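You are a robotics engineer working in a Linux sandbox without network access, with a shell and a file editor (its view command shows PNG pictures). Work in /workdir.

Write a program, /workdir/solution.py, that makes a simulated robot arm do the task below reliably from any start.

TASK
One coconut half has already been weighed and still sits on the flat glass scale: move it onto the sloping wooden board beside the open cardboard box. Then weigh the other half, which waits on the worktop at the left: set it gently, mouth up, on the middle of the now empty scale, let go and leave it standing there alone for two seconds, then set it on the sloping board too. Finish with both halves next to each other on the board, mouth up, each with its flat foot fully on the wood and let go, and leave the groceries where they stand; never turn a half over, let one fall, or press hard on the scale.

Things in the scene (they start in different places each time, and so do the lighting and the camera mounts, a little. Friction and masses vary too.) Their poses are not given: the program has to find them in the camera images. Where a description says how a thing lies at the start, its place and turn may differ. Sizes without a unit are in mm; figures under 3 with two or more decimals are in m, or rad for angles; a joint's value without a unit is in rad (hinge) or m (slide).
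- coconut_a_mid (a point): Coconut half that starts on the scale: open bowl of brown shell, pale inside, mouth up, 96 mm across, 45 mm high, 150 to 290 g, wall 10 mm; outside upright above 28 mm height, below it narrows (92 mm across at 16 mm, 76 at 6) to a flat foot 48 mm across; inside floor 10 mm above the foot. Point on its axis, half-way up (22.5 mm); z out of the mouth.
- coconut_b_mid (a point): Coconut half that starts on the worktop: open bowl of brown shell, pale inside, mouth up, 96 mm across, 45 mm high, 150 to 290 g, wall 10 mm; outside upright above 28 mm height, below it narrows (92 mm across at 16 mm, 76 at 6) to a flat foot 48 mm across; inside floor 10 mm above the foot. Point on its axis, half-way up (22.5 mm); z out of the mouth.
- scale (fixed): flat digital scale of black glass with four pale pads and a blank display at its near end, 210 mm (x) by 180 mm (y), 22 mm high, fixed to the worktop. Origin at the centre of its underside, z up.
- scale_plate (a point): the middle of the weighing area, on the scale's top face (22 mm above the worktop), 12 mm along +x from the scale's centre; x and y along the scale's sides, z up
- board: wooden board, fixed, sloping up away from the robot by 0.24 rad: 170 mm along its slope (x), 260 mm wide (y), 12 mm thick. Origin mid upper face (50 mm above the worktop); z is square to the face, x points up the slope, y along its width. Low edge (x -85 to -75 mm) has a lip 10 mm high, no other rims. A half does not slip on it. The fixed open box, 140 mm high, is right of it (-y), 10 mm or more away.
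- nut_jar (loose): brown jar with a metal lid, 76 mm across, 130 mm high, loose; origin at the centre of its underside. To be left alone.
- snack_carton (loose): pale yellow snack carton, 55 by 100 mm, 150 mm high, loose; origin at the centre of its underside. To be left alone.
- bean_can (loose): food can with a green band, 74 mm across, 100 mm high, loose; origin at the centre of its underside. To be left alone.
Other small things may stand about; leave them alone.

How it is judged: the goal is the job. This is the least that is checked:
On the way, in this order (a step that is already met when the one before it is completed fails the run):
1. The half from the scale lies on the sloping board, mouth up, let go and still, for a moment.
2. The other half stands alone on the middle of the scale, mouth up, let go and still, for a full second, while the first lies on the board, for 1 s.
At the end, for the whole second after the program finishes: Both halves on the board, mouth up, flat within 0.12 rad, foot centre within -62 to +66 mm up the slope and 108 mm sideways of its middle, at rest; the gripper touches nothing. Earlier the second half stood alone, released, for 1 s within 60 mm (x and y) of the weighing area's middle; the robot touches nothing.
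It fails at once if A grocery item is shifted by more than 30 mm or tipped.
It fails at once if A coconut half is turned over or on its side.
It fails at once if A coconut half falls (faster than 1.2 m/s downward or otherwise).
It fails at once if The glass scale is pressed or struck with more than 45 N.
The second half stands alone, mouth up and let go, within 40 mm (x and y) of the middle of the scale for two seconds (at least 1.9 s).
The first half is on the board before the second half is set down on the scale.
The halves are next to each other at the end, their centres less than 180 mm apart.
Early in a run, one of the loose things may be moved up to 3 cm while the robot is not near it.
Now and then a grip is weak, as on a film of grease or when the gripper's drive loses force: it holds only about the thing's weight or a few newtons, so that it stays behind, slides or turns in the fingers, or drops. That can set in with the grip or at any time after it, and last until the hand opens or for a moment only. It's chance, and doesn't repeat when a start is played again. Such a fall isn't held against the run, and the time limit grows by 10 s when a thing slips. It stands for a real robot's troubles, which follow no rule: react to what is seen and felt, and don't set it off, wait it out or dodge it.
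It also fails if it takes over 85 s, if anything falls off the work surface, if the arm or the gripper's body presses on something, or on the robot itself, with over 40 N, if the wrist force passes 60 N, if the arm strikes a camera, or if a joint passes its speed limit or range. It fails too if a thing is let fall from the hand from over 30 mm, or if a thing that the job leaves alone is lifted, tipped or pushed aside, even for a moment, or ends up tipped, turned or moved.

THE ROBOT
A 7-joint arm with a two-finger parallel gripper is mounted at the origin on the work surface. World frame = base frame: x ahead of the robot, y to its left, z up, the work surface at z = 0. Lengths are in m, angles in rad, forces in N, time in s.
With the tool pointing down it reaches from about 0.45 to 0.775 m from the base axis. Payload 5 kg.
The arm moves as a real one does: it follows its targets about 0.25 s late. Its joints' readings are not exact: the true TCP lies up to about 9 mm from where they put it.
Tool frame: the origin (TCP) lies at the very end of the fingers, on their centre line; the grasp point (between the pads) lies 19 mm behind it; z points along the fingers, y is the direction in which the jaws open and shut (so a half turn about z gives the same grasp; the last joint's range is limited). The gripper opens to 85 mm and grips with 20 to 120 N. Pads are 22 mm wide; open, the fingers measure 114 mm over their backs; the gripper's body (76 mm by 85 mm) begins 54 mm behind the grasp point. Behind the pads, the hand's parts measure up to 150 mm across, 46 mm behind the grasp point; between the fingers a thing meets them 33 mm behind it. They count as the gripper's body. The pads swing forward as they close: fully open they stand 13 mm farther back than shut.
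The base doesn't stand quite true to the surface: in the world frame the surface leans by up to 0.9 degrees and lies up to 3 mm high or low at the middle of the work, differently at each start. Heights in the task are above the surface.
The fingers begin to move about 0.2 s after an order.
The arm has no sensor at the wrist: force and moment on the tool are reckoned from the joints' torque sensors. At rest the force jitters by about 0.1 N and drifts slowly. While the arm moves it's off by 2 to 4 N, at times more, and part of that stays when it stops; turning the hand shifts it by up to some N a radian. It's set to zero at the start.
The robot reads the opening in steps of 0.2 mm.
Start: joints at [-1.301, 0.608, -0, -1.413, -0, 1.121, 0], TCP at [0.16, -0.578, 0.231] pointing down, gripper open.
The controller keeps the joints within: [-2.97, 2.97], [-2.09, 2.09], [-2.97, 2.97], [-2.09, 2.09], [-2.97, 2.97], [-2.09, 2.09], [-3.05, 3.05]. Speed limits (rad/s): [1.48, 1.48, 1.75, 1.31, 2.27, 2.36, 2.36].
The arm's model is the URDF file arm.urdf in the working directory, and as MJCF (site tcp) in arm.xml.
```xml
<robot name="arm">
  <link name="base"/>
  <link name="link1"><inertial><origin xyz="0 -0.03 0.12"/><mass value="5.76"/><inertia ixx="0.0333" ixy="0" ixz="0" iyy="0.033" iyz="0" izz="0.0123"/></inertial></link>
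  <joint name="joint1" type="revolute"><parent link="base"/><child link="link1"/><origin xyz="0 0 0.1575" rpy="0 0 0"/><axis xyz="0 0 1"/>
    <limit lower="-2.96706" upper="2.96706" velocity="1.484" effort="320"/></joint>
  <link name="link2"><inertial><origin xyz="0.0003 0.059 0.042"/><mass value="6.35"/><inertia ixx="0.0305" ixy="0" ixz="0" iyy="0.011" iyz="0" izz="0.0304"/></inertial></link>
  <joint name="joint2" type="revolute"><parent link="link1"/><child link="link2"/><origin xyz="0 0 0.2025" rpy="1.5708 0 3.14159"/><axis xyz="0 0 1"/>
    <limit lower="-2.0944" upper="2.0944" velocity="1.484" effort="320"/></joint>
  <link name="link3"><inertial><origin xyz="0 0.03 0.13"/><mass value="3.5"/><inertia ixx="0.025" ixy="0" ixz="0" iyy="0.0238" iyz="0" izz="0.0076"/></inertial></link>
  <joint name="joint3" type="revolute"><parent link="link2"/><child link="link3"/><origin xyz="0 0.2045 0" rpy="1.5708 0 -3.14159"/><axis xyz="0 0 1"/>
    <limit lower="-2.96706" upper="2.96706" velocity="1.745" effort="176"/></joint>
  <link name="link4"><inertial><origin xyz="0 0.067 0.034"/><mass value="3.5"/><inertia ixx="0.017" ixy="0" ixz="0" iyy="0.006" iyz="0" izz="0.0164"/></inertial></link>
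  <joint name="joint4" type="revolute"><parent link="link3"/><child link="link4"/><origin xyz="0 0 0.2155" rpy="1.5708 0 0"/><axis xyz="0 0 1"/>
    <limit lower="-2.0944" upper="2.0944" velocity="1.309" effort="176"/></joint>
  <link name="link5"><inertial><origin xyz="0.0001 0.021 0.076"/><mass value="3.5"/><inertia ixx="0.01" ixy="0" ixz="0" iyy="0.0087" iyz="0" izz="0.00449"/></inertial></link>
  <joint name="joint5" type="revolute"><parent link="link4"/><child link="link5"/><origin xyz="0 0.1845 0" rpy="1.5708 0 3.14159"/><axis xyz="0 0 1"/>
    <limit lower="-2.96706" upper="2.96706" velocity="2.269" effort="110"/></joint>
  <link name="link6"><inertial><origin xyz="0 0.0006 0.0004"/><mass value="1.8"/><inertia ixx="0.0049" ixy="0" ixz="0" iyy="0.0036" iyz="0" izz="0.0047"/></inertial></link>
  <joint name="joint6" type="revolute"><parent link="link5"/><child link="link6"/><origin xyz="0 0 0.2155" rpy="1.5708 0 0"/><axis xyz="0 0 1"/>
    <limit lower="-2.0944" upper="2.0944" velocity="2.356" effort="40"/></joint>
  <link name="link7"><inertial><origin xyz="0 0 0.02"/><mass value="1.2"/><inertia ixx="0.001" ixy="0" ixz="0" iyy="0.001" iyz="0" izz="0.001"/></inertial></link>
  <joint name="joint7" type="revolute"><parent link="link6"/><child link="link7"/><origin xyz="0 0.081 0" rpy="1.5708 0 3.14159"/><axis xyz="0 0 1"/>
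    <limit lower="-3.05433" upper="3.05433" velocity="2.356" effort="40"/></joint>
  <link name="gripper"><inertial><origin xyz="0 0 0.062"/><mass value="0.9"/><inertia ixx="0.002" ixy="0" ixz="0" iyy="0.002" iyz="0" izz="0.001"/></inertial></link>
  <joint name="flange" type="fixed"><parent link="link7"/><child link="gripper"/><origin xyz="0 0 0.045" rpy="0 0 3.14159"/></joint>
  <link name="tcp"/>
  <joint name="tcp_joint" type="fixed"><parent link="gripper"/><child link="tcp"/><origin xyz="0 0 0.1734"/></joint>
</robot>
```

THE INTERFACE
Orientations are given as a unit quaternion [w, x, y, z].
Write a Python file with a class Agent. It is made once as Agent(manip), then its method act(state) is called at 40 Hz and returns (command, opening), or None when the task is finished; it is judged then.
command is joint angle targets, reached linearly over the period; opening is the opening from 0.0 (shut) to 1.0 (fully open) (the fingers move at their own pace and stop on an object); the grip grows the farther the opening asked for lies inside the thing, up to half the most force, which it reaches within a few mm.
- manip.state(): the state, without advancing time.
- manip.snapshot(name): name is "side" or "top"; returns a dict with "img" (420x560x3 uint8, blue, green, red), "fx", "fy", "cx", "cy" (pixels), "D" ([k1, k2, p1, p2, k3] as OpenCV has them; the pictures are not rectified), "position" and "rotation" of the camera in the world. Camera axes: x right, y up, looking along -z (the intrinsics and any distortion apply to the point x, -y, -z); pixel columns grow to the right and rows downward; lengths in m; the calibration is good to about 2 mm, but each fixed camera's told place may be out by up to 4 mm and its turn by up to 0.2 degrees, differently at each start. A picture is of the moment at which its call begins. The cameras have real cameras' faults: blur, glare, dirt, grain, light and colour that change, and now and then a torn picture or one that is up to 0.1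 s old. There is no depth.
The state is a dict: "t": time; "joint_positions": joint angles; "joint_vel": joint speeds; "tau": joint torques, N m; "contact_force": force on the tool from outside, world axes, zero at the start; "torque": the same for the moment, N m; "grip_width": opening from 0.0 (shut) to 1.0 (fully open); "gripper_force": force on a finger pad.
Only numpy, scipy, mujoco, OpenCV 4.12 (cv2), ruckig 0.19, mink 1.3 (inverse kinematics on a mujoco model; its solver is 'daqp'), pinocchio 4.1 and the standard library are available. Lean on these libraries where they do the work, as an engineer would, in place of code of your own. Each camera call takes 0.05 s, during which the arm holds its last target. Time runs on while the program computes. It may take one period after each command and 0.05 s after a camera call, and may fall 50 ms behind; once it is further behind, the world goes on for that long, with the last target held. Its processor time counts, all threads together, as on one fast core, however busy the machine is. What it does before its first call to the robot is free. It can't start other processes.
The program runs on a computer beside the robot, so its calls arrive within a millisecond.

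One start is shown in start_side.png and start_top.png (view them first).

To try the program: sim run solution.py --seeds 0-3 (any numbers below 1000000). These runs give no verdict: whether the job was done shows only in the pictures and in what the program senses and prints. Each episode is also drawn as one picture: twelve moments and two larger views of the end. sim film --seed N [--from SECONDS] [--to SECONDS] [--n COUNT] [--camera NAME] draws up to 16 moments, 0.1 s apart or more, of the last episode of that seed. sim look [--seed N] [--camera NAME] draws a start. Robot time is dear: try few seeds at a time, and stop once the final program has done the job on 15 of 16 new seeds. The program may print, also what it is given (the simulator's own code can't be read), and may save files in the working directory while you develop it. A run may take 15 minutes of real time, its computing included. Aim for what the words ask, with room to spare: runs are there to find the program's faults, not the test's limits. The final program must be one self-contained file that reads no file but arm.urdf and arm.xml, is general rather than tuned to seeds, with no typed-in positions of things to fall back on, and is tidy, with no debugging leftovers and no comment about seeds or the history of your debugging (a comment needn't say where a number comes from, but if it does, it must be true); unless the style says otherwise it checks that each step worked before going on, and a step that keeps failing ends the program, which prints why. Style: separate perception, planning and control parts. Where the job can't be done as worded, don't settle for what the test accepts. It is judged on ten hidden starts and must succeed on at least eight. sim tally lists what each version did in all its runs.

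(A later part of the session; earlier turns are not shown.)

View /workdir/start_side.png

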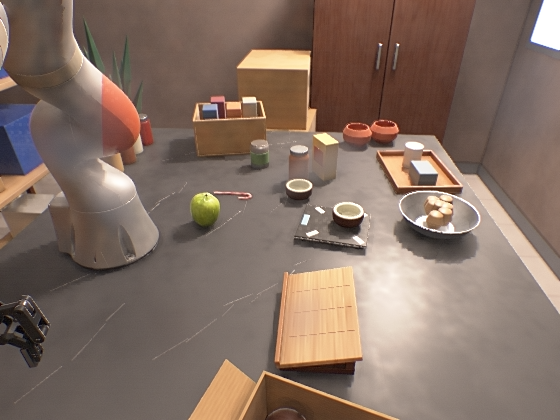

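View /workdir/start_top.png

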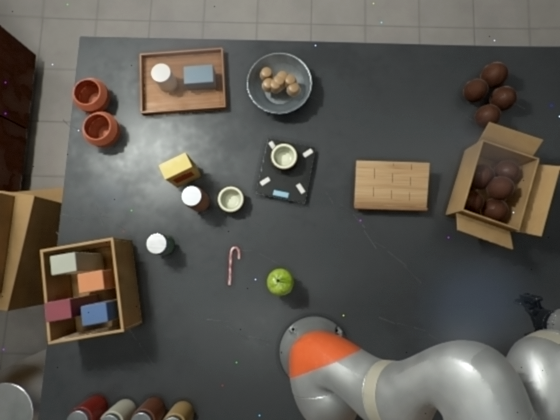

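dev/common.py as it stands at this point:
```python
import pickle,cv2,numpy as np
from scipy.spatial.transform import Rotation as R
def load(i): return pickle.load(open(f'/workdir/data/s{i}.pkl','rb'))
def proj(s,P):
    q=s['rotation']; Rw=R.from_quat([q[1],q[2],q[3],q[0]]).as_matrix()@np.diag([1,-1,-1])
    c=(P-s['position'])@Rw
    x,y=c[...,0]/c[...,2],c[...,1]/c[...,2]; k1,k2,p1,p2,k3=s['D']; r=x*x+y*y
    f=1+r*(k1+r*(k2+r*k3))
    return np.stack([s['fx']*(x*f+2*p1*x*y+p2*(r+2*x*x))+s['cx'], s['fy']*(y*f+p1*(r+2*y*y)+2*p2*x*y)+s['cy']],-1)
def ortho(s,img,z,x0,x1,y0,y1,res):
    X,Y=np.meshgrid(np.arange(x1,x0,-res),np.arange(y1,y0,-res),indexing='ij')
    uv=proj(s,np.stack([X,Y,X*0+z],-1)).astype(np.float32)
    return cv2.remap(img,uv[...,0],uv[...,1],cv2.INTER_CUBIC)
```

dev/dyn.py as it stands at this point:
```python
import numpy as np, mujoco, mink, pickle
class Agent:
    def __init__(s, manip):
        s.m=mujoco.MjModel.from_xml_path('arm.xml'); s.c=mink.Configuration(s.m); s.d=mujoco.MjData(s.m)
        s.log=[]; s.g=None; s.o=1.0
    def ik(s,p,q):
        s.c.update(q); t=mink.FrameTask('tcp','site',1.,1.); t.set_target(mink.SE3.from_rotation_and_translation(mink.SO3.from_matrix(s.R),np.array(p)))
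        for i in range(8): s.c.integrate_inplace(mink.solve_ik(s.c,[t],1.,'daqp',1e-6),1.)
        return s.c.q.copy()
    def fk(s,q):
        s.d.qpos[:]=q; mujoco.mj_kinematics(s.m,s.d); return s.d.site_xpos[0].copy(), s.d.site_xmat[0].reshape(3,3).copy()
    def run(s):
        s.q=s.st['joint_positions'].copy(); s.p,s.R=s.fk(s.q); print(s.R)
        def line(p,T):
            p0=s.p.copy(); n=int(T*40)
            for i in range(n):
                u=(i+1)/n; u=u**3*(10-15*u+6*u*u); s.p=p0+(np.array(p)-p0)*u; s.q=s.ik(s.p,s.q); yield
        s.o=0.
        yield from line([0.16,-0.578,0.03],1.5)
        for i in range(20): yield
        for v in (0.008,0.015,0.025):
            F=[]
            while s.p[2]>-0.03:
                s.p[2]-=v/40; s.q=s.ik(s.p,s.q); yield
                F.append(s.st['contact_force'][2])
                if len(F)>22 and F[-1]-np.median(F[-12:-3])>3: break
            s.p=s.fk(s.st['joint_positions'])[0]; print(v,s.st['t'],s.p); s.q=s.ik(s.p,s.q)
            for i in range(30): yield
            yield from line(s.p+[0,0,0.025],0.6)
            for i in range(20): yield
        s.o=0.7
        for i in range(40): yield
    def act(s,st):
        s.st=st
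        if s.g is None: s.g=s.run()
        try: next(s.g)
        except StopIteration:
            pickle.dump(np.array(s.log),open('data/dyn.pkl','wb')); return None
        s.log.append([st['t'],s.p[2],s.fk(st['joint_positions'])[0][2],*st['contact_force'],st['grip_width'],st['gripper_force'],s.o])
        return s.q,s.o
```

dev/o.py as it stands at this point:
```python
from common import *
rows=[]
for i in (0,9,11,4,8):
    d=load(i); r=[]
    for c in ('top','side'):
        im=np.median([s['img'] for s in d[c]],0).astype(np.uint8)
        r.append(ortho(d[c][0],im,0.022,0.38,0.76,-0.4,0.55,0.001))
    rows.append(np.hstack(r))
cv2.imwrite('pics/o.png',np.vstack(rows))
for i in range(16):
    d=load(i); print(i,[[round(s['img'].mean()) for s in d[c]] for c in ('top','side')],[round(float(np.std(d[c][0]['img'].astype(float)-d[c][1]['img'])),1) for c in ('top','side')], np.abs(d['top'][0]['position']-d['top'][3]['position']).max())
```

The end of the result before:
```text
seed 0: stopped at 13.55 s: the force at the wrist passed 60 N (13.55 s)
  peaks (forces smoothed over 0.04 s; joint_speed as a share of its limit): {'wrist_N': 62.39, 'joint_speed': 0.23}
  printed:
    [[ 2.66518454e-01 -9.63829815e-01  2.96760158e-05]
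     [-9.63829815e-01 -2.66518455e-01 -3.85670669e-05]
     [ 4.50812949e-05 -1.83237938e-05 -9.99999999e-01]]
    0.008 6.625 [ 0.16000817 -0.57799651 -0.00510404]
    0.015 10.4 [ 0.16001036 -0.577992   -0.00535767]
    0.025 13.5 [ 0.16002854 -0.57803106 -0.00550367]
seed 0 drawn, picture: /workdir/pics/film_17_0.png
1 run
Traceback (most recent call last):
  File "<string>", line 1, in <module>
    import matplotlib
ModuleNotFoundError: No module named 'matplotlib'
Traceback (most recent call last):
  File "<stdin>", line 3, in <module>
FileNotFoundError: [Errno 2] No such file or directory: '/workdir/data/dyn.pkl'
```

```bash
cd /workdir; python - <<'E'
s=open('dev/dyn.py').read()
s=s.replace("for v in (0.008,0.015,0.025):","for v,back in ((0.008,0),(0.008,0.003),(0.012,0.004)):").replace("; s.q=s.ik(s.p,s.q)\n            for i in range(30)","; s.p[2]+=back; s.q=s.ik(s.p,s.q)\n            for i in range(30)").replace("-0.578,0.03]","-0.578,0.01]").replace("0,0,0.025","0,0,0.015")
open('dev/dyn.py','w').write(s)
E
sim run dev/dyn.py --seeds 0;  python - <<'E'
import pickle,numpy as np
np.set_printoptions(precision=2,suppress=True,linewidth=150,threshold=100000)
L=pickle.load(open('/workdir/data/dyn.pkl','rb')); L[:,1:3]*=1000; L[:,6]*=85
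k=[i for i in range(len(L)) if i%5==0 or abs(L[i,5]-L[i-1,5])>0.7]
print(L[k])
E
```

```text
seed 0: ran (15.85 s)
  peaks (forces smoothed over 0.04 s; joint_speed as a share of its limit): {'wrist_N': 37.69, 'joint_speed': 0.26}
  printed:
    [[ 2.66518454e-01 -9.63829815e-01  2.96760158e-05]
     [-9.63829815e-01 -2.66518455e-01 -3.85670669e-05]
     [ 4.50812949e-05 -1.83237938e-05 -9.99999999e-01]]
    0.008 4.125 [ 0.15999546 -0.57800787 -0.00510201]
    0.008 8.1 [ 0.15997888 -0.57800335 -0.00520056]
    0.012 11.7 [ 0.15996923 -0.57804336 -0.00527315]
seed 0 drawn, picture: /workdir/pics/film_18_0.png
1 run
[[  0.   231.32 231.33   0.     0.     0.    84.95   0.     0.  ]
 [  0.12 229.43 231.31   0.06  -0.1    0.11  84.95   0.     0.  ]
 [  0.25 221.16 230.78  -0.33  -0.39   0.43  79.53   0.     0.  ]
 [  0.38 204.35 227.36  -0.62  -0.87   1.92  62.31   0.     0.  ]
 [  0.47 184.88 220.57  -0.66  -0.86   0.53  47.53   0.     0.  ]
 [  0.5  179.28 218.18  -0.46  -0.99   1.18  43.79   0.     0.  ]
 [  0.57 161.07 209.19  -0.46   0.37   0.2   32.     0.     0.  ]
 [  0.62 148.   201.53  -0.08  -0.7    1.26  24.14   0.     0.  ]
 [  0.65 141.27 197.34   0.16   0.04   2.53  20.02   0.     0.  ]
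 [  0.68 134.46 192.84  -0.69   0.19   1.27  16.09   0.     0.  ]
 [  0.75 113.75 177.72   0.15   1.24   1.01   4.68   0.     0.  ]
 [  0.88  80.26 148.24  -0.34   0.57   2.12   0.     0.     0.  ]
 [  0.9   73.98 141.92  -0.02   0.72   0.87   0.     0.     0.  ]
 [  1.    51.13 116.02   0.27   0.77   0.12   0.     0.     0.  ]
 [  1.12  29.19  84.4   -0.26   0.44  -0.25   0.     0.     0.  ]
 [  1.18  22.82  72.65  -0.23   0.1    0.21   0.     0.     0.  ]
 [  1.25  15.89  56.6    0.01  -0.66   0.36   0.     0.     0.  ]
 [  1.27  14.25  51.75   0.03  -0.42   1.54   0.     0.     0.  ]
 [  1.38  10.59  35.21  -0.98   0.09  -0.53   0.     0.     0.  ]
 [  1.5   10.    21.43  -0.26   1.23  -0.6    0.     0.     0.  ]
 [  1.52  10.    19.55  -0.3    0.66   0.31   0.     0.     0.  ]
 [  1.62  10.    14.42  -0.07   1.     0.35   0.     0.     0.  ]
 [  1.75  10.    11.63   0.58   1.35  -0.53   0.     0.     0.  ]
 [  1.88  10.    10.58   0.32   1.3   -0.12   0.     0.     0.  ]
 [  2.     9.8   10.19   0.72   1.26  -0.05   0.     0.     0.  ]
 [  2.12   8.8   10.04   0.53   1.41  -0.57   0.     0.     0.  ]
 [  2.25   7.8    9.54   0.24   1.71  -0.56   0.     0.     0.  ]
 [  2.38   6.8    8.77   0.1    1.38  -0.76   0.     0.     0.  ]
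 [  2.5    5.8    7.84   0.16   1.33  -0.75   0.     0.     0.  ]
 [  2.62   4.8    6.88   0.58   1.07  -0.72   0.     0.     0.  ]
 [  2.75   3.8    5.9    0.13   1.03  -0.68   0.     0.     0.  ]
 [  2.88   2.8    4.88   0.33   0.85  -0.83   0.     0.     0.  ]
 [  3.     1.8    3.88   0.71   0.83  -0.57   0.     0.     0.  ]
 [  3.12   0.8    2.89   1.28   1.11  -0.98   0.     0.     0.  ]
 [  3.25  -0.2    1.88   1.22   0.58  -0.24   0.     0.     0.  ]
 [  3.38  -1.2    0.88   0.62   0.47  -0.22   0.     0.     0.  ]
 [  3.5   -2.2   -0.11   0.07   1.14   0.14   0.     0.     0.  ]
 [  3.62  -3.2   -1.11  -0.12   0.78  -0.29   0.     0.     0.  ]
 [  3.75  -4.2   -2.1   -0.19   1.04  -0.91   0.     0.     0.  ]
 [  3.88  -5.2   -3.1   -0.33   0.4   -0.38   0.     0.     0.  ]
 [  4.    -6.2   -4.11  -0.93   1.04  -0.1    0.     0.     0.  ]
 [  4.12  -5.1   -5.1   -0.69   1.38   3.71   0.     2.16   0.  ]
 [  4.15  -5.1   -5.22  -1.83   4.94  15.35   0.     7.62   0.  ]
 [  4.17  -5.1   -5.29  -2.21   6.76  21.59   0.    10.72   0.  ]
 [  4.2   -5.1   -5.31  -2.63   8.2   26.14   0.    13.05   0.  ]
 [  4.22  -5.1   -5.29  -2.39   7.83  24.16   0.    12.02   0.  ]
 [  4.25  -5.1   -5.28  -2.16   7.36  21.1    0.    10.51   0.  ]
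 [  4.28  -5.1   -5.26  -1.96   6.68  18.45   0.     9.16   0.  ]
 [  4.3   -5.1   -5.22  -1.86   6.18  15.94   0.     7.96   0.  ]
 [  4.33  -5.1   -5.2   -1.86   5.67  13.52   0.     6.92   0.  ]
 [  4.35  -5.1   -5.19  -1.65   4.92  11.82   0.     5.94   0.  ]
 [  4.38  -5.1   -5.17  -1.36   4.49   9.94   0.     5.07   0.  ]
 [  4.4   -5.1   -5.16  -1.56   4.13   8.66   0.     4.35   0.  ]
 [  4.42  -5.1   -5.14  -1.25   3.78   7.22   0.     3.74   0.  ]
 [  4.45  -5.1   -5.12  -1.17   3.48   6.21   0.     3.24   0.  ]
 [  4.47  -5.1   -5.11  -1.03   3.37   5.31   0.     2.82   0.  ]
 [  4.5   -5.1   -5.12  -0.87   2.89   4.79   0.     2.48   0.  ]
 [  4.62  -5.1   -5.09  -1.02   2.16   2.74   0.     1.52   0.  ]
 [  4.75  -5.1   -5.07  -0.75   1.89   2.34   0.     1.17   0.  ]
 [  4.88  -5.09  -5.06  -0.81   1.91   1.82   0.     1.05   0.  ]
 [  5.    -3.55  -5.07  -0.89   1.94   1.57   0.     0.87   0.  ]
 [  5.03  -2.82  -5.04  -0.87   1.74   0.73   0.     0.57   0.  ]
 [  5.05  -1.95  -5.01  -0.76   1.3   -0.08   0.     0.09   0.  ]
 [  5.12   1.23  -4.66  -0.87   0.89  -0.86   0.     0.     0.  ]
 [  5.25   6.75  -2.45  -1.2   -0.01  -1.58   0.     0.     0.  ]
 [  5.35   9.37   0.73  -0.81   1.14  -1.97   0.     0.     0.  ]
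 [  5.38   9.66   1.62  -0.92   1.17  -1.93   0.     0.     0.  ]
 [  5.5    9.9    5.76  -0.79   0.2   -2.37   0.     0.     0.  ]
 [  5.62   9.9    8.25  -0.92   0.44  -2.27   0.     0.     0.  ]
 [  5.75   9.9    9.29  -0.5   -0.09  -2.43   0.     0.     0.  ]
 [  5.88   9.9    9.68  -0.58   0.09  -2.41   0.     0.     0.  ]
 [  6.     9.5    9.81  -0.27   0.11  -2.41   0.     0.     0.  ]
 [  6.12   8.5    9.78  -0.53   0.12  -2.46   0.     0.     0.  ]
 [  6.25   7.5    9.27  -0.4    0.1   -2.15   0.     0.     0.  ]
 [  6.38   6.5    8.47   0.15   0.43  -1.86   0.     0.     0.  ]
 [  6.5    5.5    7.55  -0.24   0.38  -0.77   0.     0.     0.  ]
 [  6.62   4.5    6.58  -0.71   0.36  -0.37   0.     0.     0.  ]
 [  6.75   3.5    5.58  -0.35   1.01  -0.06   0.     0.     0.  ]
 [  6.88   2.5    4.57  -1.03   1.1   -0.49   0.     0.     0.  ]
 [  6.9    2.3    4.38  -1.05   0.91   0.22   0.     0.     0.  ]
 [  7.     1.5    3.6   -1.2    1.38  -0.22   0.     0.     0.  ]
 [  7.12   0.5    2.61  -1.39   1.06   0.18   0.     0.     0.  ]
 [  7.25  -0.5    1.59  -0.93   1.26  -0.35   0.     0.     0.  ]
 [  7.38  -1.5    0.6   -0.46   1.01  -0.09   0.     0.     0.  ]
 [  7.5   -2.5   -0.41  -0.18   0.63  -0.08   0.     0.     0.  ]
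 [  7.62  -3.5   -1.41   0.08   1.26  -0.52   0.     0.     0.  ]
 [  7.75  -4.5   -2.41   0.33   1.46  -0.52   0.     0.     0.  ]
 [  7.88  -5.5   -3.4    0.65   1.57  -0.31   0.     0.     0.  ]
 [  8.    -6.5   -4.41   0.48   1.42   0.04   0.     0.     0.  ]
 [  8.1   -2.2   -5.2    0.41   3.86  10.89   0.     5.51   0.  ]
 [  8.12  -2.2   -5.25  -0.63   6.25  18.78   0.     9.37   0.  ]
 [  8.15  -2.2   -5.32  -1.09   8.26  25.06   0.    12.43   0.  ]
 [  8.18  -2.2   -5.29  -1.22   8.75  26.66   0.    13.4    0.  ]
 [  8.2   -2.2   -5.21  -0.37   5.82  13.69   0.     6.85   0.  ]
 [  8.22  -2.2   -5.06   0.21   2.9    2.51   0.     1.23   0.  ]
 [  8.25  -2.2   -4.87   0.43   1.32  -0.05   0.     0.     0.  ]
 [  8.38  -2.2   -3.5    0.26   0.99  -0.65   0.     0.     0.  ]
 [  8.5   -2.2   -2.71   0.44   1.22  -0.64   0.     0.     0.  ]
 [  8.62  -2.2   -2.36   0.21   0.9   -0.9    0.     0.     0.  ]
 [  8.75  -2.2   -2.27   0.05   1.04  -1.05   0.     0.     0.  ]
 [  8.88  -2.12  -2.22   0.13   0.89  -1.06   0.     0.     0.  ]
 [  9.     0.08  -2.19   0.03   1.02  -0.94   0.     0.     0.  ]
 [  9.12   5.3   -1.5   -0.2    1.    -1.13   0.     0.     0.  ]
 [  9.25  10.52   1.15  -0.43   0.7   -1.     0.     0.     0.  ]
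 [  9.38  12.72   5.42   0.52   1.13  -1.36   0.     0.     0.  ]
 [  9.5   12.8    9.33  -0.     0.47  -2.33   0.     0.     0.  ]
 [  9.62  12.8   11.41  -0.24   0.24  -1.7    0.     0.     0.  ]
 [  9.75  12.8   12.3   -0.62  -0.81  -2.04   0.     0.     0.  ]
 [  9.88  12.8   12.62  -0.37  -0.61  -1.91   0.     0.     0.  ]
 [ 10.    11.9   12.73  -0.36  -0.98  -1.68   0.     0.     0.  ]
 [ 10.12  10.4   12.55  -0.24  -0.39  -1.34   0.     0.     0.  ]
 [ 10.25   8.9   11.65  -0.34  -0.89  -0.6    0.     0.     0.  ]
 [ 10.38   7.4   10.39  -0.14  -0.81   0.21   0.     0.     0.  ]
 [ 10.5    5.9    8.99  -0.25  -0.08   0.3    0.     0.     0.  ]
 [ 10.62   4.4    7.54  -0.41  -0.18   0.97   0.     0.     0.  ]
 [ 10.75   2.9    6.03  -0.62  -0.05   1.18   0.     0.     0.  ]
 [ 10.88   1.4    4.54  -0.64   0.19   1.71   0.     0.     0.  ]
 [ 11.    -0.1    3.04  -0.11   0.4    0.72   0.     0.     0.  ]
 [ 11.12  -1.6    1.54  -0.72  -0.14   0.63   0.     0.     0.  ]
 [ 11.25  -3.1    0.02  -1.24  -0.22   0.25   0.     0.     0.  ]
 [ 11.38  -4.6   -1.45  -1.79  -0.28   0.03   0.     0.     0.  ]
 [ 11.5   -6.1   -2.95  -1.68   0.25  -0.22   0.     0.     0.  ]
 [ 11.62  -7.6   -4.46  -1.61   0.51   0.39   0.     0.     0.  ]
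 [ 11.7   -1.27  -5.27  -2.71   5.2   21.09   0.    10.42   0.  ]
 [ 11.72  -1.27  -5.37  -3.51   8.4   31.5    0.    15.49   0.  ]
 [ 11.75  -1.27  -5.42  -4.26  10.96  40.9    0.    20.25   0.  ]
 [ 11.78  -1.27  -5.43  -4.44  12.21  43.64   0.    21.83   0.  ]
 [ 11.8   -1.27  -5.27  -3.14   8.62  25.09   0.    12.36   0.  ]
 [ 11.82  -1.27  -5.12  -1.7    3.57   6.68   0.     3.27   0.  ]
 [ 11.85  -1.27  -4.9   -1.02   0.07  -0.84   0.     0.     0.  ]
 [ 11.88  -1.27  -4.58  -0.8    0.25  -0.84   0.     0.     0.  ]
 [ 12.    -1.27  -2.78  -0.22   0.25  -1.45   0.     0.     0.  ]
 [ 12.12  -1.27  -1.85  -0.1    0.06  -1.77   0.     0.     0.  ]
 [ 12.25  -1.27  -1.5   -0.22   0.38  -2.01   0.     0.     0.  ]
 [ 12.38  -1.27  -1.35  -0.52   0.57  -2.16   0.     0.     0.  ]
 [ 12.5   -1.03  -1.3   -0.24   0.38  -1.83   0.     0.     0.  ]
 [ 12.62   1.87  -1.21  -0.37   0.44  -2.18   0.     0.     0.  ]
 [ 12.75   7.39  -0.2   -0.5    0.75  -2.17   0.     0.     0.  ]
 [ 12.88  12.17   2.84  -0.04   0.48  -2.24   0.     0.     0.  ]
 [ 13.    13.72   7.23   0.43   0.01  -1.79   0.     0.     0.  ]
 [ 13.12  13.73  10.82   0.26   0.1   -1.27   0.     0.     0.  ]
 [ 13.25  13.73  12.61  -0.1   -0.15  -1.73   0.     0.     0.  ]
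 [ 13.38  13.73  13.32  -0.36  -0.35  -1.76   0.     0.     0.  ]
 [ 13.5   13.73  13.58  -0.81  -0.18  -1.74   0.     0.     0.  ]
 [ 13.62  13.73  13.68  -0.86  -0.33  -1.76   0.     0.     0.7 ]
 [ 13.75  13.73  13.71  -1.    -0.27  -1.8    0.     0.     0.7 ]
 [ 13.88  13.73  13.72  -0.85  -0.21  -1.63  17.03   0.     0.7 ]
 [ 14.    13.73  13.73  -0.7   -0.14  -1.68  35.55   0.     0.7 ]
 [ 14.12  13.73  13.74  -0.92  -0.19  -1.74  54.08   0.     0.7 ]
 [ 14.25  13.73  13.73  -0.92  -0.2   -1.54  59.5    0.     0.7 ]
 [ 14.38  13.73  13.73  -0.93  -0.17  -1.59  59.5    0.     0.7 ]
 [ 14.5   13.73  13.73  -0.91  -0.08  -1.71  59.5    0.     0.7 ]]
```

```bash
cd /workdir; cat > dev/p1.py <<'E'
"""Move one coconut half from the scale to the board, weigh the other, and set it beside the first.

A half is wider than the gripper opens, so it is pinched by its wall: one finger inside, one outside.
The cameras give places on the worktop; heights are felt, with slow touches.

Parts: scene model, perception, planning, control, and the job that ties them together.
Units are m, rad, N and s.
"""
import os
from collections import deque
from dataclasses import dataclass, field

import cv2
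import mink
import mujoco
import numpy as np
import ruckig
from scipy.interpolate import CubicSpline
from scipy.ndimage import gaussian_filter1d, maximum_filter
from scipy.optimize import least_squares, minimize
from scipy.spatial.transform import Rotation, Slerp

cv2.setNumThreads(1)


class Setback(Exception):
    """A step went wrong in a way that another try may mend."""


class GiveUp(Exception):
    """The job cannot go on."""


# ======================================================================================
# Scene model
# ======================================================================================

UP = np.array([0.0, 0.0, 1.0])

HALF_RADIUS, HALF_HEIGHT, HALF_FLOOR, FOOT_RADIUS = 0.048, 0.045, 0.010, 0.024
HALF_PROFILE = ((0.024, 0.0), (0.038, 0.006), (0.046, 0.016), (0.048, 0.028))  # radius, height
SCALE_HALF_SIZE, SCALE_HEIGHT, PLATE_OFFSET = (0.105, 0.090), 0.022, 0.012
BOARD_HALF_SIZE, BOARD_HEIGHT, BOARD_SLOPE, LIP_SIZE = (0.085, 0.130), 0.050, 0.24, 0.010
BOX_HEIGHT, BOX_GAP = 0.140, 0.010
JAR_RADIUS, JAR_HEIGHT, CAN_HEIGHT = 0.038, 0.130, 0.100
CARTON_RADIUS, CARTON_HEIGHT = 0.057, 0.150


def unit(v):
    return v / np.linalg.norm(v, axis=-1, keepdims=True)


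def angle_between(a, b):
    return float(np.arccos(np.clip(a @ b, -1.0, 1.0)))


def circle(count):
    """Unit vectors, evenly spread round the plane."""
    angles = np.arange(count) * 2 * np.pi / count
    return np.stack([np.cos(angles), np.sin(angles)], -1)


def plane_axes(normal):
    """The world's x and y, laid into the plane square to `normal`: shape (..., 2, 3)."""
    x = unit(np.cross([0.0, 1.0, 0.0], normal))
    return np.stack([x, np.cross(normal, x)], -2)


def tipped(normal, tilt):
    """`normal` tipped by the angles `tilt` (..., 2) towards its plane's x and y."""
    size = np.linalg.norm(tilt, axis=-1, keepdims=True)
    return np.cos(size) * normal + np.sinc(size / np.pi) * (tilt @ plane_axes(normal))


@dataclass
class Slab:
    """A solid with a rectangular, maybe sloping, top face centred at `origin`."""
    origin: np.ndarray
    yaw: float
    half_size: tuple
    slope: float = 0.0

    def __post_init__(self):
        self.axes = Rotation.from_euler("ZY", [self.yaw, -self.slope]).as_matrix().T
        self.normal = self.axes[2]

    def point(self, local):
        return self.origin + np.asarray(local) @ self.axes[:2]

    def local(self, points):
        """Face coordinates of the spots straight above or below `points`."""
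        return (points[..., :2] - self.origin[:2]) @ np.linalg.inv(self.axes[:2, :2])

    def gap(self, points):
        """Level distance from `points` to the outline, negative inside it."""
        beyond = np.abs(self.local(points)) - self.half_size
        return np.linalg.norm(np.maximum(beyond, 0), axis=-1) + np.minimum(beyond.max(-1), 0)

    def top(self, points):
        along = np.clip(self.local(points)[..., 0], -self.half_size[0], self.half_size[0])
        return self.origin[2] + along * np.sin(self.slope)


@dataclass
class Post:
    """An upright cylinder."""
    centre: np.ndarray
    radius: float
    height: float

    def gap(self, points):
        return np.linalg.norm(points[..., :2] - self.centre[:2], axis=-1) - self.radius

    def top(self, points):
        return np.full(points.shape[:-1], self.height)


@dataclass
class Half:
    """A coconut half: its foot's centre, the axis out of its mouth, and what it stands flat on."""
    foot: np.ndarray
    axis: np.ndarray
    support: Slab = None

    @property
    def mouth(self):
        return self.foot + HALF_HEIGHT * self.axis


@dataclass
class Scene:
    scale: Slab
    board: Slab
    halves: dict = field(default_factory=dict)
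    groceries: list = field(default_factory=list)
    worktop: Slab = field(default_factory=lambda: Slab(np.zeros(3), 0.0, (2.0, 2.0)))

    def resting_at(self, point):
        """A half standing flat on whatever is under `point`."""
        support = next(s for s in (self.board, self.scale, self.worktop) if s.gap(point) < 0)
        return Half(np.append(point[:2], support.top(point)), support.normal, support)

    def obstacles(self, but):
        """Everything to keep clear of while handling the half named `but`."""
        board, (length, width) = self.board, BOARD_HALF_SIZE
        lip = Slab(board.point([LIP_SIZE / 2 - length, 0]) + LIP_SIZE * board.normal,
                   board.yaw, (LIP_SIZE / 2, width))
        # The box is taken to be as near to the board as it can be.
        box = Slab(np.append(board.point([0, -width - BOX_GAP - 0.15])[:2], BOX_HEIGHT),
                   board.yaw, (0.25, 0.15))
        others = [Post(half.mouth, HALF_RADIUS, half.mouth[2] + HALF_RADIUS * np.hypot(*half.axis[:2]))
                  for name, half in self.halves.items() if name != but]
        return [self.worktop, self.scale, board, lip, box, *others, *self.groceries]


# ======================================================================================
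# Perception
# ======================================================================================

RIM_EDGE = 0.047           # radius at which the pale rim gives way to the shell
CELL = 0.004               # of the search grids
SEARCH_REACH = (0.33, 0.88)  # from the base axis: a margin round what the arm can reach

# The scale's marks about the middle of the weighing area, as measured in the pictures:
# centre and long direction of the four pads and the display.
SCALE_MARKS = [(0.066 * np.array(c), unit(np.array(c, float))) for c in ((1, 1), (1, -1), (-1, 1), (-1, -1))]
SCALE_MARKS.append((np.array([-0.101, 0.0]), np.array([0.0, 1.0])))


class View:
    """The median of a few pictures from one camera (rid of grain and tears), and its geometry."""

    def __init__(self, shots, shift):
        first = shots[0]
        self.image = np.sort([shot["img"] for shot in shots], 0)[len(shots) // 2].astype(np.float32)
        self.blue, self.green, self.red = cv2.split(self.image)
        self.position = first["position"] + shift
        self.axes = Rotation.from_quat(np.roll(first["rotation"], -1)).as_matrix() * [1, -1, -1]
        self.focal = np.array([first["fx"], first["fy"]])
        self.centre = np.array([first["cx"], first["cy"]])
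        self.distortion = first["D"]

    def project(self, points):
        """Pixels of world points. (cv2.projectPoints is too slow here: it also builds Jacobians.)"""
        local = (points - self.position) @ self.axes
        x, y = local[..., 0] / local[..., 2], local[..., 1] / local[..., 2]
        k1, k2, p1, p2, k3 = self.distortion
        r2 = x * x + y * y
        radial = 1 + r2 * (k1 + r2 * (k2 + r2 * k3))
        bent = np.stack([x * radial + 2 * p1 * x * y + p2 * (r2 + 2 * x * x),
                         y * radial + 2 * p2 * x * y + p1 * (r2 + 2 * y * y)], -1)
        return bent * self.focal + self.centre

    def sample(self, channel, points):
        """Values of an image `channel` where the world `points` appear."""
        pixels = self.project(points).astype(np.float32)
        values = cv2.remap(channel, pixels.reshape(-1, *pixels.shape[-2:]), None, cv2.INTER_LINEAR,
                           borderMode=cv2.BORDER_REPLICATE)
        return values.reshape(points.shape[:-1])

    def slide(self, point, height):
        """Where the line of sight through `point` is at `height`."""
        share = (np.asarray(height)[..., None] - self.position[2]) / (point[2] - self.position[2])
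        return self.position + share * (point - self.position)


def contrast(bright, dark):
    """How much brighter the first values are than the second: -1 to 1, whatever the exposure."""
    return np.tanh((bright - dark) / (0.12 * np.maximum(bright, dark) + 6.0))


def level_grid(low, high, height):
    x, y = np.meshgrid(np.arange(low[0], high[0], CELL), np.arange(low[1], high[1], CELL), indexing="ij")
    return np.stack([x, y, np.full_like(x, height)], -1)


def work_grid(height):
    """A level grid over all that lies ahead of the robot, and which of its cells are in reach."""
    grid = level_grid((0.15, -0.72), (1.0, 0.72), height)
    reach = np.linalg.norm(grid[..., :2], axis=-1)
    return grid, (reach > SEARCH_REACH[0]) & (reach < SEARCH_REACH[1]) & (grid[..., 0] > 0.25)


def shifted(plan, offset):
    """A map on a level grid, read `offset` away from each cell."""
    move = np.array([[1, 0, offset[1] / CELL], [0, 1, offset[0] / CELL]])
    return cv2.warpAffine(plan, move, plan.shape[::-1], flags=cv2.INTER_LINEAR | cv2.WARP_INVERSE_MAP,
                          borderMode=cv2.BORDER_REPLICATE)


def peaks(scores, grid, least, count):
    """The grid points of the best few local maxima."""
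    found = (scores == maximum_filter(scores, 13)) & (scores > least)
    return grid[found][np.argsort(-scores[found])[:count]]


def disc_map(plan, inner, outer):
    """For each cell, how much brighter a ring round it is than a wider one."""
    return np.mean([contrast(shifted(plan, inner * d), shifted(plan, outer * d)) for d in circle(20)], 0)


def rim_scores(view, mouths, axes):
    """How well a pale rim shows at each of the given poses. Blue sets it off from shell and wood."""
    spokes = circle(24) @ plane_axes(axes)
    pale, near, far = (view.sample(view.blue, mouths[..., None, :] + r * spokes) for r in (0.042, 0.050, 0.054))
    return contrast(pale, np.minimum(near, far)).mean(-1)


def rim_edges(view, mouth, axis):
    """The rim's outer edge near a guess: spokes, edge pixels, their outward normals and weights."""
    spokes = circle(48)
    radii = np.arange(0.036, 0.0585, 0.00075)
    rays = spokes @ plane_axes(axis)
    values = view.sample(view.blue, mouth + radii[:, None] * rays[:, None])
    fall = -gaussian_filter1d(values, 2.0, axis=1, order=1, mode="nearest")
    best = 3 + fall[:, 3:-3].argmax(1)
    strength = np.maximum(fall[np.arange(len(spokes)), best], 0)
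    outline = view.project(mouth + RIM_EDGE * rays)
    normals = unit(np.roll(outline, -1, 0) - np.roll(outline, 1, 0))[:, ::-1] * [1, -1]
    normals *= np.sign(np.sum(normals * (outline - outline.mean(0)), -1, keepdims=True))
    weights = np.minimum(strength / (0.6 * np.percentile(strength, 80) + 1e-6), 1.0)
    return spokes, view.project(mouth + radii[best, None] * rays), normals, weights


def fit_rim(views, mouth, axis, free):
    """Fit the rim to its edges in `views`. `free`: how far x, y, z and the two tilts may stray."""
    free = np.asarray(free)

    def pose(p):
        return mouth + p[:3] * free[:3], tipped(axis, p[3:5] * free[3:])

    def residuals(p, edges):
        centre, normal = pose(p)
        axes = plane_axes(normal)
        errors = [weights * (np.sum((view.project(centre + RIM_EDGE * spokes @ axes) - pixels) * normals, -1)
                             + 0.4 * bloom) / 0.3
                  for view, bloom, (spokes, pixels, normals, weights) in zip(views, p[5:], edges)]
        return np.concatenate([*errors, p])

    p = np.zeros(5 + len(views))
    for _ in range(2):
        edges = [rim_edges(view, *pose(p)) for view in views]
        p = least_squares(residuals, p, args=(edges,), loss="cauchy", max_nfev=10, ftol=1e-3).x
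    return pose(p)


def fit_standing_rim(view, mouth, axis, span):
    """Mouth and score of a half of known height and tilt, within `span` of a guess, from one view."""
    steps = np.arange(-span, span + 1e-6, 0.003)
    mouths = mouth + np.stack(np.meshgrid(steps, steps), -1).reshape(-1, 2) @ plane_axes(axis)
    scores = rim_scores(view, mouths, axis)
    return fit_rim([view], mouths[scores.argmax()], axis, (0.01, 0.01, 0, 0, 0))[0], scores.max()


def rim_candidates(top, count):
    """Places in the top view that look like a rim, at a middling height."""
    grid, in_reach = work_grid(0.065)
    return peaks(disc_map(top.sample(top.blue, grid), 0.042, 0.053) * in_reach, grid, 0.25, count)


def find_starting_halves(top, side):
    """The two places where both cameras see a level rim. Lids are smaller and stand higher."""
    ranked = []
    for candidate in rim_candidates(top, 8):
        mouth, top_score = fit_standing_rim(top, candidate, UP, 0.003)
        mouths = top.slide(mouth, np.arange(0.024, 0.090, 0.002))
        mouths = mouths + np.arange(-0.015, 0.016, 0.003)[:, None, None] * side.axes[:, 0]
        side_score = rim_scores(side, mouths, UP).max()
        if side_score > 0.45:
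            ranked.append((top_score + 2 * side_score, mouth))
    if len(ranked) < 2:
        raise Setback("cannot see both coconut halves")
    return [mouth for _, mouth in sorted(ranked, key=lambda item: -item[0])[:2]]


def find_scale(views, near):
    """Score and pose of the best match for the scale's pads and display round the point `near`."""
    grid = level_grid(near[:2] - 0.22, near[:2] + 0.22, SCALE_HEIGHT)
    marks = 0
    for view in views:
        plan = view.sample(view.green, grid)
        ground = cv2.morphologyEx(plan, cv2.MORPH_OPEN, cv2.getStructuringElement(cv2.MORPH_ELLIPSE, (9, 9)))
        pale = cv2.GaussianBlur(np.tanh((plan - ground) / (0.3 * plan + 10)), None, 0.8)
        rim = np.linalg.norm(grid[..., :2] - view.slide(near, SCALE_HEIGHT)[:2], axis=-1) < 0.054
        marks = marks + np.where(rim, 0.3, pale).astype(np.float32) / len(views)
    allowed = np.linalg.norm(grid[..., :2] - near[:2], axis=-1) < 0.11
    best = (-1.0, None, None)
    for yaw in np.arange(-0.8, 0.81, 0.04):
        turn = Rotation.from_euler("z", yaw).as_matrix()[:2, :2]
        scores = allowed * np.mean([shifted(marks, turn @ (centre + step * along))
                                    for centre, along in SCALE_MARKS for step in (-0.011, 0, 0.011)], 0)
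        if scores.max() > best[0]:
            best = (scores.max(), grid.reshape(-1, 3)[scores.argmax()], yaw)
    score, plate, yaw = best
    return score, Slab(plate - PLATE_OFFSET * np.array([np.cos(yaw), np.sin(yaw), 0]), yaw, SCALE_HALF_SIZE)


def find_board(top):
    """The board: a rectangle of its size, redder and brighter than what is round it."""
    length, width = BOARD_HALF_SIZE
    run = np.linspace(-0.85, 0.85, 8)[:, None]
    sides = np.array([[1.0, 0], [-1, 0], [0, 1], [0, -1]])
    outline = np.array([(side + run * side[::-1]) * (length, width) for side in sides])
    outward = np.broadcast_to(sides[:, None], outline.shape)

    def board_at(p):
        return Slab(np.array([p[0], p[1], BOARD_HEIGHT]), p[2], BOARD_HALF_SIZE, BOARD_SLOPE)

    def edge_score(p, band):
        board = board_at(p)
        inside, outside = (top.sample(top.red, board.point(outline + b * outward)) for b in (-band, band))
        return np.tanh((inside - outside) / (0.4 * np.maximum(inside, outside) + 6)).mean()

    grid, in_reach = work_grid(BOARD_HEIGHT)
    red = top.sample(top.red, grid)
    warm = cv2.GaussianBlur(contrast(red, top.sample(top.blue, grid)), None, 1.0)
    wood = warm + cv2.GaussianBlur(red, None, 1.0) / np.percentile(red, 95)
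    guesses = []
    for yaw in np.arange(-0.6, 0.61, 0.1):
        turn = Rotation.from_euler("z", yaw).as_matrix()[:2, :2]
        kernel = np.zeros((91, 91), np.float32)
        for grow, weight in ((0.016, -1.0), (0.0, 0.0), (-0.006, 1.0)):
            corners = (np.array([[1, 1], [1, -1], [-1, -1], [-1, 1]]) * (length + grow, width + grow)) @ turn.T
            cv2.fillConvexPoly(kernel, np.rint(corners[:, ::-1] / CELL + 45).astype(np.int32), weight)
        kernel = np.where(kernel > 0, 1 / np.sum(kernel > 0), kernel / np.sum(kernel < 0)).astype(np.float32)
        scores = cv2.filter2D(wood, -1, kernel) * in_reach
        guesses += [np.append(point[:2], yaw) for point in peaks(scores, grid, 0.0, 3)]
    if not guesses:
        raise Setback("cannot see the board")
    p = max(guesses, key=lambda guess: edge_score(guess, 0.012))
    for band in (0.008, 0.004):
        simplex = p + np.vstack([np.zeros(3), np.diag([band, band, 5 * band])])
        p = minimize(lambda p: -edge_score(p, band), p, method="Nelder-Mead",
                     options={"initial_simplex": simplex, "xatol": 3e-4, "fatol": 1e-3}).x
    if edge_score(p, 0.008) < 0.2:
        raise Setback("cannot see the board")
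    return board_at(p)


def find_groceries(top, halves):
    """Posts round the jar and the can (found by their lids) and the yellow carton."""
    grid, in_reach = work_grid((JAR_HEIGHT + CAN_HEIGHT) / 2)
    for half in halves:
        in_reach &= np.linalg.norm(grid - top.slide(half.mouth, grid[0, 0, 2]), axis=-1) > 0.06
    lids = disc_map(top.sample(top.blue, grid), 0.030, 0.043) * in_reach
    posts = [Post(point, JAR_RADIUS + 0.004, JAR_HEIGHT) for point in peaks(lids, grid, 0.45, 4)]

    grid, in_reach = work_grid(CARTON_HEIGHT)
    blue, green, red = (top.sample(channel, grid) for channel in (top.blue, top.green, top.red))
    yellow = cv2.GaussianBlur((np.minimum(green, red) - blue - np.abs(red - green)) * green / 255, None, 4.0)
    yellow = (yellow - np.median(yellow)) * in_reach
    return posts + [Post(point, CARTON_RADIUS, CARTON_HEIGHT) for point in peaks(yellow, grid, 0.5 * yellow.max(), 3)]
E
cat > dev/t1.py <<'E'
import sys,time; from common import load
from p1 import *
tiles=[]
for i in eval(sys.argv[1]):
    d=load(i); t0=time.process_time()
    top,side=[View(d[c][:3],np.zeros(3)) for c in ('top','side')]
    ms=find_starting_halves(top,side); t1=time.process_time()
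    sc=[find_scale([top,side],m) for m in ms]; t2=time.process_time()
    k=int(sc[1][0]>sc[0][0]); scale=sc[k][1]
    b=find_board(top); t3=time.process_time()
    H=[];off=[]
    for m,z in ((ms[k],.067),(ms[1-k],.045)):
        m,s1=fit_standing_rim(top,top.slide(m,z),UP,.003); m2,s2=fit_standing_rim(side,m,UP,.03); off.append((np.round((m-m2)[:2]*1e3,1),round(float(s1),2),round(float(s2),2)))
        H.append(Half(m-.045*UP,UP))
    G=find_groceries(top,H); t4=time.process_time()
    print(i,np.round([sc[k][0],sc[1-k][0]],2),off,np.round(b.origin[:2],3),round(b.yaw,2),len(G),np.round([t1-t0,t2-t1,t3-t2,t4-t3],2))
    im=cv2.resize(top.image.astype(np.uint8),None,fx=2,fy=2,interpolation=cv2.INTER_CUBIC)
    def poly(P,c): cv2.polylines(im,[np.rint((top.project(P)*2+.5)*16).astype(np.int32)],True,c,1,cv2.LINE_AA,4)
    C=np.array([[1,1],[1,-1],[-1,-1],[-1,1]])
    poly(b.point(C*b.half_size),(255,0,0)); poly(scale.point(C*scale.half_size),(0,255,0))
    for h,c in zip(H,((0,0,255),(255,0,255))): poly(h.mouth+.048*circle(30)@plane_axes(UP),c)
    for g in G: poly(np.append(g.centre[:2],g.height)+g.radius*circle(30)@plane_axes(UP),(255,128,0))
    tiles.append(im[240:560,230:1000].copy()); cv2.putText(tiles[-1],str(i),(5,20),0,.7,(0,0,255),2)
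while len(tiles)%3: tiles.append(tiles[0]*0)
cv2.imwrite('pics/o.png',np.vstack([np.hstack(tiles[i:i+3]) for i in range(0,len(tiles),3)]))
E
OMP_NUM_THREADS=1 python dev/t1.py "range(16)"
```

View /workdir/pics/o.png

```text
0 [0.77 0.35] [(array([ 4.6, -1. ]), 1.0, 0.99), (array([ 5.5, -4.2]), 0.99, 1.0)] [ 0.498 -0.324] -0.1 5 [0.15 0.06 0.06 0.07]
1 [0.77 0.29] [(array([-4.6, 11.3]), 0.98, 0.95), (array([-5. , 16.1]), 1.0, 1.0)] [ 0.551 -0.395] -0.02 7 [0.13 0.06 0.06 0.07]
2 [0.77 0.32] [(array([3. , 0.2]), 0.99, 0.96), (array([ 3.8, -1.7]), 1.0, 1.0)] [ 0.599 -0.295] 0.04 5 [0.14 0.06 0.06 0.07]
3 [0.81 0.34] [(array([-1.5,  6.2]), 1.0, 1.0), (array([-0.2,  4.3]), 1.0, 1.0)] [ 0.58 -0.29] 0.14 6 [0.15 0.06 0.06 0.07]
4 [0.88 0.29] [(array([-0.6, -3.2]), 1.0, 1.0), (array([ 0.7, -3.8]), 1.0, 1.0)] [ 0.542 -0.257] -0.04 5 [0.13 0.06 0.06 0.06]
5 [0.65 0.23] [(array([-1.1,  7.1]), 0.99, 0.7), (array([ 3.1, -7.6]), 1.0, 0.88)] [ 0.498 -0.374] 0.1 7 [0.13 0.06 0.06 0.07]
6 [0.94 0.45] [(array([-1.5, -4.8]), 1.0, 1.0), (array([-2. , -4.2]), 1.0, 1.0)] [ 0.407 -0.252] 0.09 5 [0.12 0.06 0.06 0.07]
7 [0.9  0.23] [(array([ 2.2, -1.3]), 1.0, 0.99), (array([  3.5, -10.2]), 1.0, 1.0)] [ 0.545 -0.428] 0.01 5 [0.14 0.06 0.06 0.07]
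8 [0.71 0.29] [(array([0.8, 4.9]), 1.0, 1.0), (array([0.3, 6.6]), 1.0, 1.0)] [ 0.592 -0.288] -0.02 5 [0.15 0.06 0.06 0.07]
9 [0.72 0.34] [(array([8.2, 1.1]), 0.96, 1.0), (array([8.7, 1.7]), 0.99, 1.0)] [ 0.396 -0.253] 0.09 7 [0.15 0.06 0.06 0.07]
10 [0.8  0.25] [(array([ 2. , -9.5]), 0.99, 1.0), (array([  3.6, -15.9]), 1.0, 1.0)] [ 0.47  -0.404] 0.13 5 [0.14 0.06 0.06 0.06]
11 [0.83 0.32] [(array([-4.9, -0.8]), 0.98, 0.98), (array([-5.6, -1. ]), 0.99, 1.0)] [ 0.473 -0.452] 0.08 7 [0.13 0.06 0.06 0.07]
12 [0.86 0.19] [(array([ 5.8, -4. ]), 0.96, 1.0), (array([ 7.7, -3. ]), 1.0, 1.0)] [ 0.576 -0.389] -0.02 7 [0.13 0.06 0.06 0.07]
13 [0.8  0.19] [(array([4.9, 0.3]), 1.0, 0.96), (array([ 5.4, -1. ]), 1.0, 1.0)] [ 0.473 -0.42 ] -0.03 6 [0.14 0.06 0.06 0.07]
14 [0.85 0.21] [(array([-1. ,  7.1]), 0.99, 1.0), (array([-0.1, 10.8]), 1.0, 1.0)] [ 0.552 -0.276] 0.0 7 [0.14 0.06 0.06 0.07]
15 [0.69 0.22] [(array([-1.6,  9.4]), 0.99, 1.0), (array([-1.3,  5. ]), 1.0, 1.0)] [ 0.52  -0.351] 0.13 6 [0.14 0.06 0.06 0.07]
```

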